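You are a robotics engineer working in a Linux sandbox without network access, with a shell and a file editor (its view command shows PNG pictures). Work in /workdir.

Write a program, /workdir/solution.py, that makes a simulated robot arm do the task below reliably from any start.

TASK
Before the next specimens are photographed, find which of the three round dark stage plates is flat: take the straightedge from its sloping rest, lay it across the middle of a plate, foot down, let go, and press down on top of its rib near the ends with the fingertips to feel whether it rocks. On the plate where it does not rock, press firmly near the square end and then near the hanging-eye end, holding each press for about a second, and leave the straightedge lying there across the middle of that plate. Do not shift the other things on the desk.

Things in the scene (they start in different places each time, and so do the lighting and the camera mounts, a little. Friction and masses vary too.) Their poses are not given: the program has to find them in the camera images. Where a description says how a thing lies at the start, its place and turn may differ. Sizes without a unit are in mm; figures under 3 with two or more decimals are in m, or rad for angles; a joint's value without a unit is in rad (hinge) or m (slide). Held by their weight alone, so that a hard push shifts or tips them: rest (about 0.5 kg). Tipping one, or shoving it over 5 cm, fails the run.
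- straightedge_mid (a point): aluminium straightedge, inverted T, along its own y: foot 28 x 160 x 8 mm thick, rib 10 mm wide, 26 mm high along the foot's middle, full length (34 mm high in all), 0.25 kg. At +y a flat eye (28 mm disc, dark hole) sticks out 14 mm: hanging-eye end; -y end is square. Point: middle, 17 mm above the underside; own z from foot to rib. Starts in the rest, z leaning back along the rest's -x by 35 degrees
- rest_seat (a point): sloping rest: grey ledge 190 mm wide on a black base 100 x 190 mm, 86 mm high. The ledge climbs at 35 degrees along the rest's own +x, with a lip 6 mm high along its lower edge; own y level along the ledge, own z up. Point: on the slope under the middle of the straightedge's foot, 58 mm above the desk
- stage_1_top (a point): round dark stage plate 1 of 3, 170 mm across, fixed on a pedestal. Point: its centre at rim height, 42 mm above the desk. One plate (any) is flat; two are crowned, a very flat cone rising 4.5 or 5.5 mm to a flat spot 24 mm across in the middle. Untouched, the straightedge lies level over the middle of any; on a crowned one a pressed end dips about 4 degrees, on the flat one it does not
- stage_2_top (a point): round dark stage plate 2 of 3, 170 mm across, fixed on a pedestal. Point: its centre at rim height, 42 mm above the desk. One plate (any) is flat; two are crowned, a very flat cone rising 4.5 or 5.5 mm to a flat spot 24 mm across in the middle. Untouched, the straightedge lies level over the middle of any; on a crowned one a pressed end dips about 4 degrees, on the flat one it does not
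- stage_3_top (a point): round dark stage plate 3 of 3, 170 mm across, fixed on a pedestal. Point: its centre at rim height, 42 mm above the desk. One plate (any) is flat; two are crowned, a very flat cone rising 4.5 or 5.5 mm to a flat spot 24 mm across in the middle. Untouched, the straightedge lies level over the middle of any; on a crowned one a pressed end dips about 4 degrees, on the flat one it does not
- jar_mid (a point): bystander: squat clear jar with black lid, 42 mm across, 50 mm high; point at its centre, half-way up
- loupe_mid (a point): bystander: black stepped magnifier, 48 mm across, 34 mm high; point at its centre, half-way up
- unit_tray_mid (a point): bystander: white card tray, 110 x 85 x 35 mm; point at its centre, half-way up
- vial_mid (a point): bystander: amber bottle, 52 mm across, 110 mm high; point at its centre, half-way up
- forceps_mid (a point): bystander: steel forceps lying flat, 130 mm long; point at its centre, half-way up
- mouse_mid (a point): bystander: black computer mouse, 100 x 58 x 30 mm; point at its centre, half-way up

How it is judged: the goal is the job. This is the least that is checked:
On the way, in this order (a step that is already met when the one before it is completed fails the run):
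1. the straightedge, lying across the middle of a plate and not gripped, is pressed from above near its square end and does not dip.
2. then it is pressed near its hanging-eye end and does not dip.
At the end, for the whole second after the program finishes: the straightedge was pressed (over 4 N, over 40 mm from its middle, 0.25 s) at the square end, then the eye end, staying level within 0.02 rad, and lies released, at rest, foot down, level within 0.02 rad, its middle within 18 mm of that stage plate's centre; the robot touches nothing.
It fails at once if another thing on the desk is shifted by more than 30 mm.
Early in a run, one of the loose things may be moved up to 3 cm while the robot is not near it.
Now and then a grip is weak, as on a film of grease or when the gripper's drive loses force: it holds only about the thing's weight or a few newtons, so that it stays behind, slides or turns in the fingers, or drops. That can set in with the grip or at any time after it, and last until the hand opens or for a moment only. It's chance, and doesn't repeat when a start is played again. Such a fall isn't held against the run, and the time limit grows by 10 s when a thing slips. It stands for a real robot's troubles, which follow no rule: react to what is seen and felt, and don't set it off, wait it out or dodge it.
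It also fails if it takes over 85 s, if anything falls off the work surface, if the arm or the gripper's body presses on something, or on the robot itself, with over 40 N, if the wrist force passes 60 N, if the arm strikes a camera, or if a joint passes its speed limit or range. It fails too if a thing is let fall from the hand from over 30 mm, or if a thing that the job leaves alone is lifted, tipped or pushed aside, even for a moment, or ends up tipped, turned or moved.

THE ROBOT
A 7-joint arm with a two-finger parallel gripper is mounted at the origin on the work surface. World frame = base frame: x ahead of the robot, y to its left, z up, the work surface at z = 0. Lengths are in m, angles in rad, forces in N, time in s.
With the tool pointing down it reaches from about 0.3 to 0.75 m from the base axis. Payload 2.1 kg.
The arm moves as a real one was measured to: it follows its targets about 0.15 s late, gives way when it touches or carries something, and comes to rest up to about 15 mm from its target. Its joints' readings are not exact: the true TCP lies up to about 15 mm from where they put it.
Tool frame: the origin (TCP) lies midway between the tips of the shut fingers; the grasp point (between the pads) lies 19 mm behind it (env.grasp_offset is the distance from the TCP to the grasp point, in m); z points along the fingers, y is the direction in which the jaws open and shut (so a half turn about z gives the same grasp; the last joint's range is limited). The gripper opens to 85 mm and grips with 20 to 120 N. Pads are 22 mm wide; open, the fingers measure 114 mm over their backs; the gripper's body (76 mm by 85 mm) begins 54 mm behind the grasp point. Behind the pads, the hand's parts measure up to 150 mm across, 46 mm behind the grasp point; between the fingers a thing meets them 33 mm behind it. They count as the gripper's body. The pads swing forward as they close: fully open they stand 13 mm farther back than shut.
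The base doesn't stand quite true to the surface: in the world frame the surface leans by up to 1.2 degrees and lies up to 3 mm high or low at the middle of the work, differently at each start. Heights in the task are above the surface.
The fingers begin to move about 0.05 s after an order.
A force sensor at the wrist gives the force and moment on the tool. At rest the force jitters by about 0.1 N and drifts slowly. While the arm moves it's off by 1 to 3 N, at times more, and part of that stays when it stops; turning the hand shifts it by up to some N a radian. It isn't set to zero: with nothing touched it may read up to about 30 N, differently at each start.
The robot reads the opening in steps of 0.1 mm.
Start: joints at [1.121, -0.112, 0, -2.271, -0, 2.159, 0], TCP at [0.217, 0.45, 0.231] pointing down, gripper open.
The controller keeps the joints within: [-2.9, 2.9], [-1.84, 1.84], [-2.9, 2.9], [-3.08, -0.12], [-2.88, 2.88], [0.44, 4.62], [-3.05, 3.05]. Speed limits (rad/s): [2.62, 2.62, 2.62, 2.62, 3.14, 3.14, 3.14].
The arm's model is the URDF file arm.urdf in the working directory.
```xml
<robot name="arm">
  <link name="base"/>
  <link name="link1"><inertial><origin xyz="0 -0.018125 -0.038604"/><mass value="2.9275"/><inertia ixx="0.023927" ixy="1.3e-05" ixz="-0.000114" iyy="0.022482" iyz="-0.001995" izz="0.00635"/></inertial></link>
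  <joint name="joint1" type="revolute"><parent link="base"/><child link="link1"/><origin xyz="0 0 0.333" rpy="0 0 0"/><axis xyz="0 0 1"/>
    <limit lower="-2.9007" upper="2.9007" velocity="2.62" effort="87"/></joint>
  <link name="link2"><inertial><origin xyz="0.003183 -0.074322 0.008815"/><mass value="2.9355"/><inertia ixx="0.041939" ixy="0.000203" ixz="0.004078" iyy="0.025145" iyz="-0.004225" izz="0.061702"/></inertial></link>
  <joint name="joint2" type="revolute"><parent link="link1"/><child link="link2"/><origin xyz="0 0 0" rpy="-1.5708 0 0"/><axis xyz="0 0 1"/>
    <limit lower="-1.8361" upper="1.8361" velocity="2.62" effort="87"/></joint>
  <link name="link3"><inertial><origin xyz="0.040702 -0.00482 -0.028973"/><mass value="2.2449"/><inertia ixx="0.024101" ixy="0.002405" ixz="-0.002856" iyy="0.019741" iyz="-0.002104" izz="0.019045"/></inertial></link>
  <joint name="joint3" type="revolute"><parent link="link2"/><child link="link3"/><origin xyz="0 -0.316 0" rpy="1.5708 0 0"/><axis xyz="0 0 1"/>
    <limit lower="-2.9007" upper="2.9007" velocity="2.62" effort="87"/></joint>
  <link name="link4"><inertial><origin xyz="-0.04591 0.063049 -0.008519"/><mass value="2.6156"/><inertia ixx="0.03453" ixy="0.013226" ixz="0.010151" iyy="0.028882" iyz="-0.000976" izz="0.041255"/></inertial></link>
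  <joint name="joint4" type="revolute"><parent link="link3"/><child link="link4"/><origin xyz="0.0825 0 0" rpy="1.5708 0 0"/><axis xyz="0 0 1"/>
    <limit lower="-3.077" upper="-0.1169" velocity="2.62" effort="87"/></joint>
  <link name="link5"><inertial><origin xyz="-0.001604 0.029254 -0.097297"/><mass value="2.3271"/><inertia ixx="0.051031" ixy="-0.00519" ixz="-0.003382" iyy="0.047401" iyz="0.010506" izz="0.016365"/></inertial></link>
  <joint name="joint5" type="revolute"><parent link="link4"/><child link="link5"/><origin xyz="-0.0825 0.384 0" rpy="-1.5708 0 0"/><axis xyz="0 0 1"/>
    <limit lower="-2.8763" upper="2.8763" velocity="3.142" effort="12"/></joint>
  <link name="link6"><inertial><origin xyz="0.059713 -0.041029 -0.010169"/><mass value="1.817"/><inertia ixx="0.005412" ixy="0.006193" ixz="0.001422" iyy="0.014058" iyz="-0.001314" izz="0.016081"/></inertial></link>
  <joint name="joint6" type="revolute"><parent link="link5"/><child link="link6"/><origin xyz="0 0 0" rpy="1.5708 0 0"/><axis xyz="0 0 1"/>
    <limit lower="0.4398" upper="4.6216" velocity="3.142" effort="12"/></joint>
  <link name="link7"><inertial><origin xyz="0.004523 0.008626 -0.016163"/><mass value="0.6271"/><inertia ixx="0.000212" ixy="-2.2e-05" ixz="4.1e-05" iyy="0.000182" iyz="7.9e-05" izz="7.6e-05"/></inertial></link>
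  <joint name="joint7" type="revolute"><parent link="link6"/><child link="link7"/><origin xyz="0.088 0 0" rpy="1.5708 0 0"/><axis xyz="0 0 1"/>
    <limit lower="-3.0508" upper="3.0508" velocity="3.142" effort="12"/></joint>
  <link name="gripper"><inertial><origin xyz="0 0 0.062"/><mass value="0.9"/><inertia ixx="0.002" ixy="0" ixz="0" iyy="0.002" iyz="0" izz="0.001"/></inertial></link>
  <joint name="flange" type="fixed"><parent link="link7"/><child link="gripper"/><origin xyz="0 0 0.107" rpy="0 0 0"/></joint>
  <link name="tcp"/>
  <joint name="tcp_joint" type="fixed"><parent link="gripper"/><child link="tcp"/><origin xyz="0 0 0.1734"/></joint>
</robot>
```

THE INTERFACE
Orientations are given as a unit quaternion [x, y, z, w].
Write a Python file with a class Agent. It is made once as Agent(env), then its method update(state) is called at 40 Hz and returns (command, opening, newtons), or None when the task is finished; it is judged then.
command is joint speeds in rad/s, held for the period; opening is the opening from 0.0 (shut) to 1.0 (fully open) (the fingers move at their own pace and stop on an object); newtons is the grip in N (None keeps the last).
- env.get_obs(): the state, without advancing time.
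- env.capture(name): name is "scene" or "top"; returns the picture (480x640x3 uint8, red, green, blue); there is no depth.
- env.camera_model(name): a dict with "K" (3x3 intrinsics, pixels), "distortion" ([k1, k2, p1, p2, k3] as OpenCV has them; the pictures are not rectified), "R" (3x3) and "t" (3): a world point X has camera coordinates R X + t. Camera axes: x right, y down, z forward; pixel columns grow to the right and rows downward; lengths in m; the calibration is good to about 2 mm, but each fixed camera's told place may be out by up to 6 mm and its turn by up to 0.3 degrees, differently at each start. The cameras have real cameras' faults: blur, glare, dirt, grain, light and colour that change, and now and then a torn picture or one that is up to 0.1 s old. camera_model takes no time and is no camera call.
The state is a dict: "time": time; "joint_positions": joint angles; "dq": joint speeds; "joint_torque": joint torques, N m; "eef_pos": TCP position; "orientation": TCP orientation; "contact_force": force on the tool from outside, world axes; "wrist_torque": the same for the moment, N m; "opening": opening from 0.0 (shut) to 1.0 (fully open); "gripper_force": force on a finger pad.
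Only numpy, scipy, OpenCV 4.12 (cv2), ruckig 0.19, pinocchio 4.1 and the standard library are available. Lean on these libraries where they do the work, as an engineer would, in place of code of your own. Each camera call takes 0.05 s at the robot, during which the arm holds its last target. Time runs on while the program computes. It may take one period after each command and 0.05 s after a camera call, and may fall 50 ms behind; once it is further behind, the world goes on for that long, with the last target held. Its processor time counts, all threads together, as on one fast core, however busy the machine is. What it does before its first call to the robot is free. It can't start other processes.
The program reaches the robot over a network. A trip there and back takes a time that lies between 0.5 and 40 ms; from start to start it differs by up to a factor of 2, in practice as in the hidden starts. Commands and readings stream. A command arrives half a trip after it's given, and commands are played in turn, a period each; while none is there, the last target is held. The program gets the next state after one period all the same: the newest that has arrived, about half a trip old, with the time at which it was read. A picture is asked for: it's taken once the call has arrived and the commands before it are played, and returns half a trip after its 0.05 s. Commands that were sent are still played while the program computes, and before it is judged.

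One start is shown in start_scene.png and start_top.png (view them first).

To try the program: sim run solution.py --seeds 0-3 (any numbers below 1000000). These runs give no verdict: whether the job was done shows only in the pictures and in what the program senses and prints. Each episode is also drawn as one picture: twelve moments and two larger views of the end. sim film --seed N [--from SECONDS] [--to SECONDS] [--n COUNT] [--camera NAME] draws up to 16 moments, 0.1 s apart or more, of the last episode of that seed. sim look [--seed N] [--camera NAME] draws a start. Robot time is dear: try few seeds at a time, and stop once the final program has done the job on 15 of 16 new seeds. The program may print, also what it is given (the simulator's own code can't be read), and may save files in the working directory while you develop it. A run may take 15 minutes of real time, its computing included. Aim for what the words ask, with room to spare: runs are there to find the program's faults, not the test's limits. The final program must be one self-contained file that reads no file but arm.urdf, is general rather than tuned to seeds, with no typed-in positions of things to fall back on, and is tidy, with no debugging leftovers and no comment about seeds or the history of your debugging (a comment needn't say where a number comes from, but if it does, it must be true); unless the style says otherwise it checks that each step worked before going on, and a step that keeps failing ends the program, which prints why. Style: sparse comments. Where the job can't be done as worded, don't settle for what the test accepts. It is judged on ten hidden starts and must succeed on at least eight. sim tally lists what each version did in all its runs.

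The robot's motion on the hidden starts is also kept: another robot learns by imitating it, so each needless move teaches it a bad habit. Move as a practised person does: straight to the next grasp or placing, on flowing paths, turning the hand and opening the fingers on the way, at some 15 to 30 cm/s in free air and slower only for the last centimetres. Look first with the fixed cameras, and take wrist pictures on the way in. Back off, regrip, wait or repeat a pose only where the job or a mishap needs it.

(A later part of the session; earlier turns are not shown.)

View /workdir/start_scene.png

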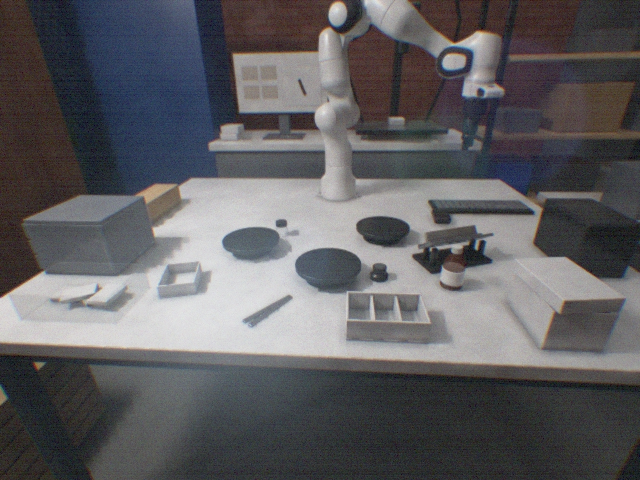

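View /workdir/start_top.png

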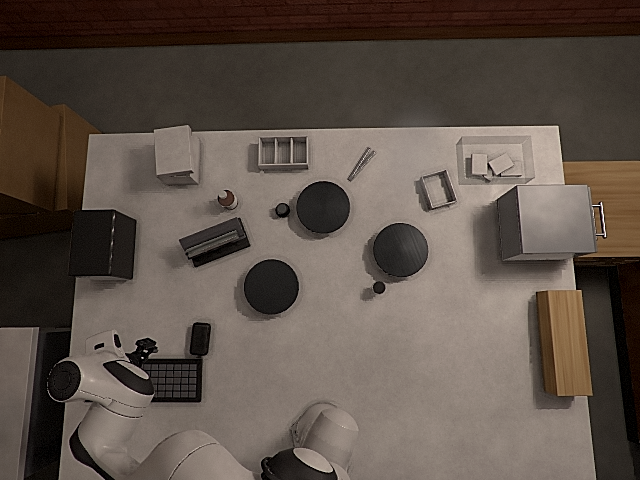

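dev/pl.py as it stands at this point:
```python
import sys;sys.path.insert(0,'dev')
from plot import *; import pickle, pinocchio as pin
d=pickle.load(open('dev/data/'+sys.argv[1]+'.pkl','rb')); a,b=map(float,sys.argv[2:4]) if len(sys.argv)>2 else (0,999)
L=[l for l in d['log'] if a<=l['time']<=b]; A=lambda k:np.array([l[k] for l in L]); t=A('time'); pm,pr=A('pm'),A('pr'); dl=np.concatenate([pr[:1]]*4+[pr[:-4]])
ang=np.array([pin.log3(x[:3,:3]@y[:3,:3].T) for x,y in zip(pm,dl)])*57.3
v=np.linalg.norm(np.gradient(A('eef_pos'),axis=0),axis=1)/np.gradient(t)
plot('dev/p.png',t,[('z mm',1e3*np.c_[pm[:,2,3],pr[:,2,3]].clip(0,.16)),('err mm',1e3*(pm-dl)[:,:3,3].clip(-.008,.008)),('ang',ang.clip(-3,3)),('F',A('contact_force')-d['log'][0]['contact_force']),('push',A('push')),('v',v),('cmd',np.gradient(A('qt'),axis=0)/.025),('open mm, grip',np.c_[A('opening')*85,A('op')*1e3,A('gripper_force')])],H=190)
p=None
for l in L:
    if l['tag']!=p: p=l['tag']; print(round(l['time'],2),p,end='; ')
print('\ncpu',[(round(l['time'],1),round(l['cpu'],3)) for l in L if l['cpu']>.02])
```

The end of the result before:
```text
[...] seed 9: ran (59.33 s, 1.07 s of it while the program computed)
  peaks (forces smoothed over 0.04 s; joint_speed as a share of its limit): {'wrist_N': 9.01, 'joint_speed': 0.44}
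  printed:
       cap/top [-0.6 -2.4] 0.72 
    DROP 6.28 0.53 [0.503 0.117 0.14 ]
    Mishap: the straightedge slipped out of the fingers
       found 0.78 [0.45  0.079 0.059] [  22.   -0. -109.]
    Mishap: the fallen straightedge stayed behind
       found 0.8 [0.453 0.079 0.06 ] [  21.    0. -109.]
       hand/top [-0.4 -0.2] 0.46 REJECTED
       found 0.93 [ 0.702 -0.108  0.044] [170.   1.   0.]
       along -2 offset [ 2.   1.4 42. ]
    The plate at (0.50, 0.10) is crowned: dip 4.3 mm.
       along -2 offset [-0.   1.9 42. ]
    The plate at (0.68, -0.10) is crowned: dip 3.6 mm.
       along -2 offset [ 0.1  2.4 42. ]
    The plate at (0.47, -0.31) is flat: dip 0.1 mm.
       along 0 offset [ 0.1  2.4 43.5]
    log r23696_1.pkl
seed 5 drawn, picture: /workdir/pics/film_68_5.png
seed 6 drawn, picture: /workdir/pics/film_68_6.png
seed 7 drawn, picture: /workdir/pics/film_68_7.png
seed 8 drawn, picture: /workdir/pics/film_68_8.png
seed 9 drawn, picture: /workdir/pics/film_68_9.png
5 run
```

View /workdir/pics/film_68_8.png

View /workdir/pics/film_68_5.png

```bash
cd /workdir; python3 dev/pl.py r76888_1 8 36; cp dev/p.png dev/p0.png; python3 dev/pl.py r23696_1 10 28; python3 dev/dv.py r28633_2 r76888_1 r23696_1 r74409_1
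```

View /workdir/dev/p0.png

View /workdir/dev/p.png

View /workdir/dev/z2.png

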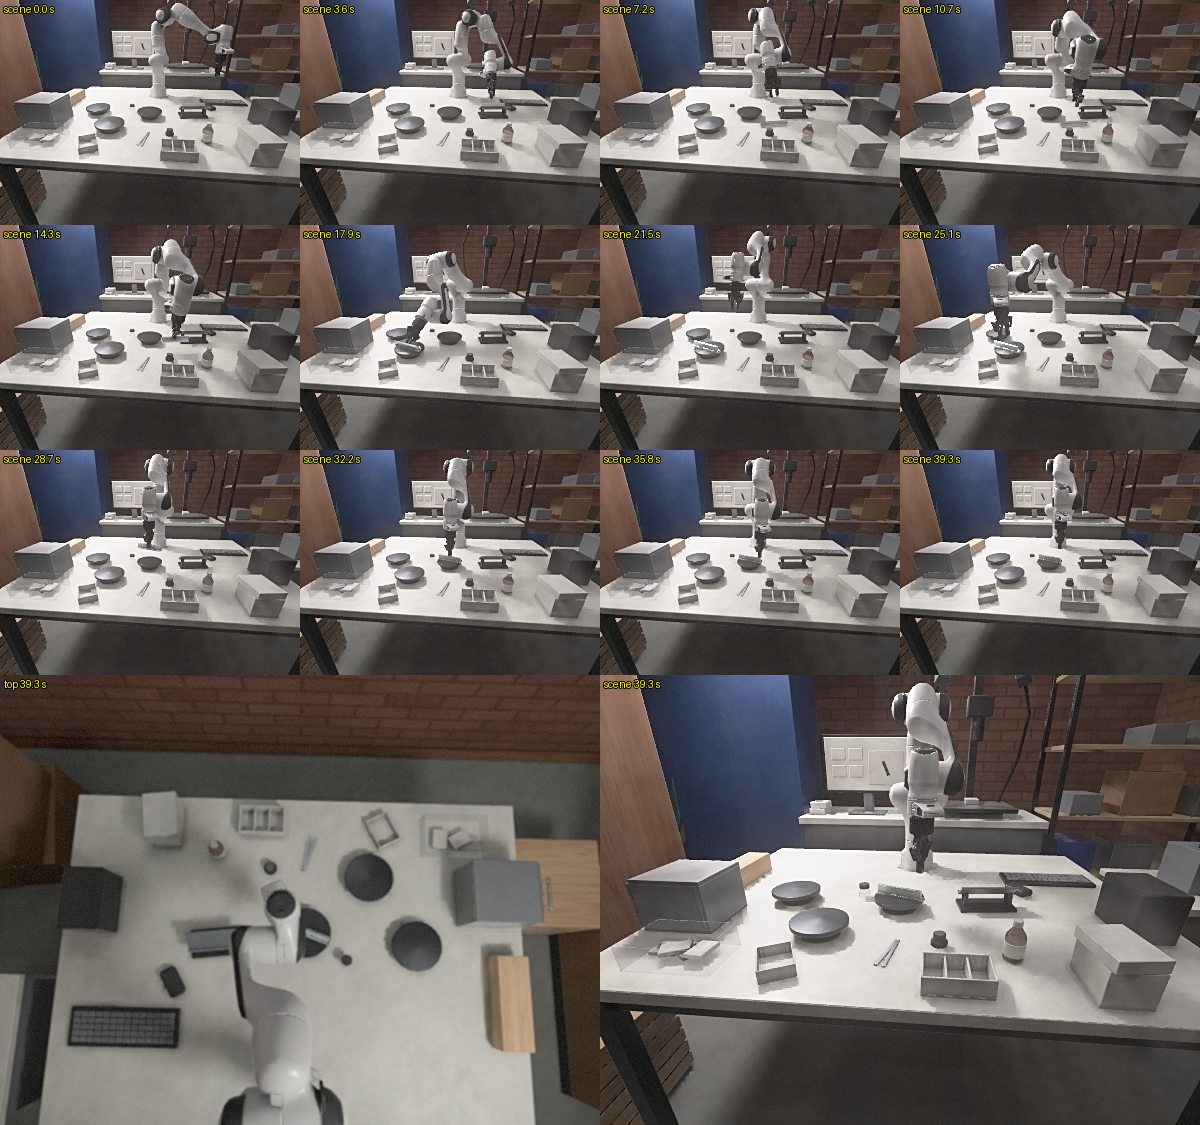

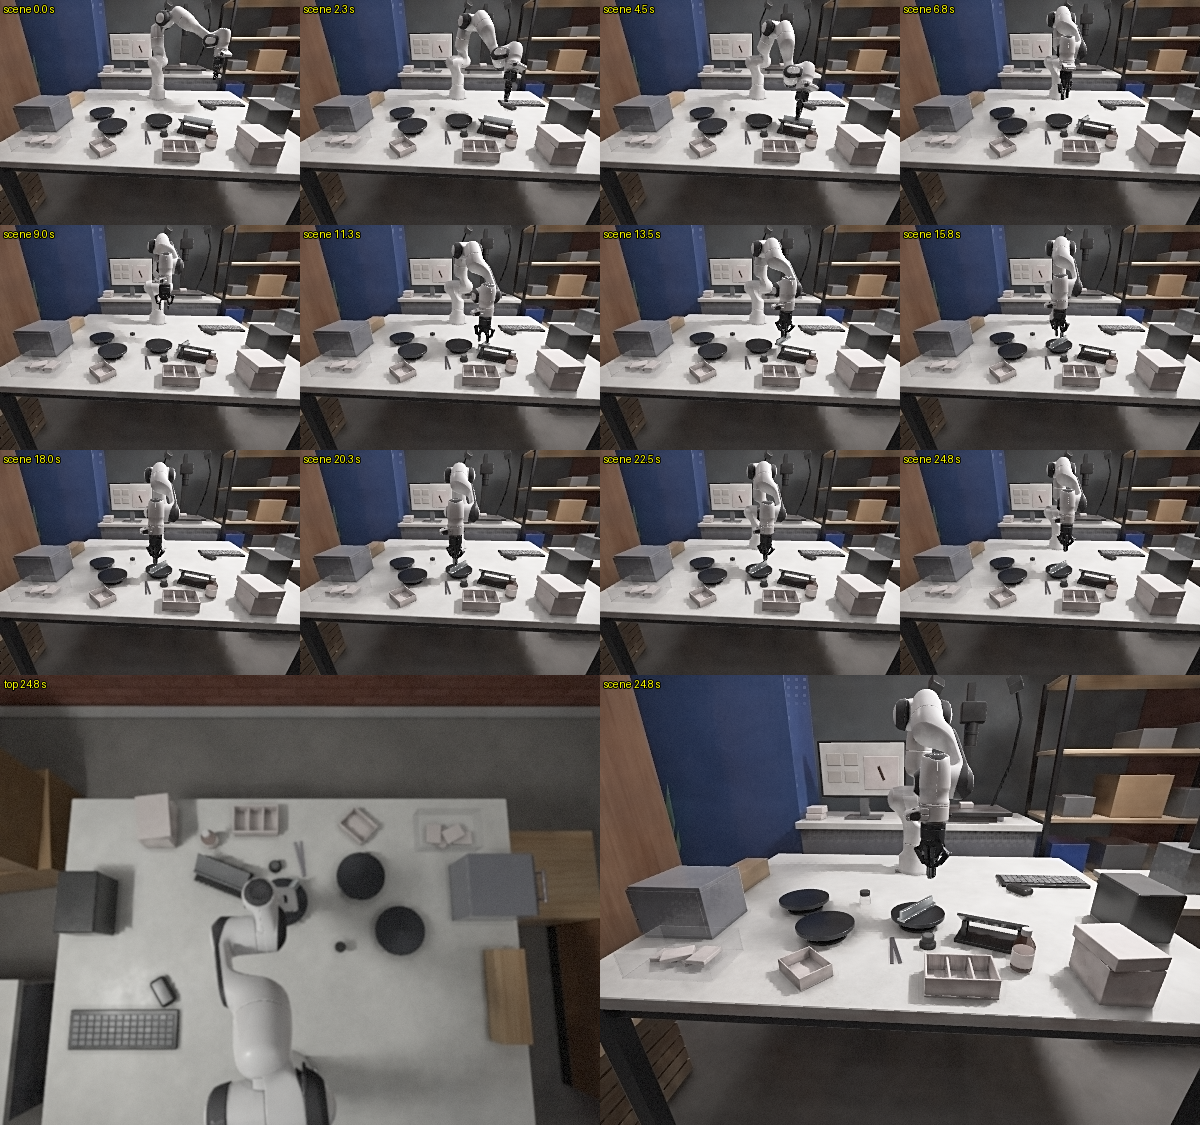

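```text
8.02 search/wait; 8.07 search/approach/move; 10.73 search/approach/wait; 10.93 grasp/move; 11.95 grasp/close; 12.32 search/move; 14.43 search/wait; 14.62 search/stand_up/approach/move; 17.25 search/stand_up/approach/wait; 17.45 search/stand_up/land/move; 18.49 search/stand_up/land/settle/bear; 18.64 search/stand_up/move; 18.92 search/stand_up/close; 19.24 search/stand_up/carry/land/move; 23.49 search/stand_up/carry/land/settle/bear; 23.64 search/stand_up/release/wait; 23.74 search/stand_up/move; 24.37 search/search/move; 26.62 search/search/wait; 26.82 search/search/approach/move; 29.62 search/search/approach/wait; 29.82 grasp/move; 30.91 grasp/close; 31.28 lay_on/carry/land/move; 34.28 lay_on/carry/land/settle/bear; 34.43 lay_on/release/wait; 34.53 lay_on/move; 35.13 lay_on/wait; 35.23 press_ends/wait; 35.51 press_ends/land/move; 
cpu [(8.1, 0.418), (14.6, 0.476), (17.4, 0.023), (26.8, 0.398), (29.8, 0.026), (35.2, 0.036)]
10.01 search/stand_up/approach/move; 11.16 search/stand_up/approach/wait; 11.36 search/stand_up/land/move; 12.5 search/stand_up/land/settle/bear; 12.65 search/stand_up/move; 12.93 search/stand_up/close; 13.25 search/stand_up/carry/land/move; 13.6 search/stand_up/carry/wait; 13.82 search/move; 15.25 search/wait; 15.45 search/stand_up/approach/move; 17.67 search/stand_up/approach/wait; 17.87 search/stand_up/land/move; 19.02 search/stand_up/land/settle/bear; 19.18 search/stand_up/move; 19.45 search/stand_up/close; 19.77 search/stand_up/carry/land/move; 23.52 search/stand_up/carry/land/settle/bear; 23.68 search/stand_up/release/wait; 23.77 search/stand_up/move; 24.4 search/search/move; 26.62 search/search/wait; 26.82 search/search/approach/move; 
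cpu [(11.4, 0.023), (15.4, 0.462), (17.9, 0.027), (26.8, 0.403)]
r28633_2 0.37 [0.535 0.434 0.478 0.408 0.462 0.405] [ 0.536  0.175 -0.003] [54.  1.  0.]
r76888_1 0.33 [0.574 0.56  0.545 0.463 0.476 0.537] [ 0.49   0.293 -0.008] [-60.   1.   0.]
r76888_1 0.33 [0.533 0.57  0.59  0.525 0.479 0.632] [0.493 0.289 0.014] [ -65.   -0. -109.]
r23696_1 0.33 [0.625 0.623 0.648 0.764 0.781 0.643] [0.45  0.079 0.059] [  22.    0. -109.]
r74409_1 0.33 [0.636 0.635 0.729 0.687 0.676 0.698] [0.58  0.109 0.015] [ 14.   0. 109.]
```

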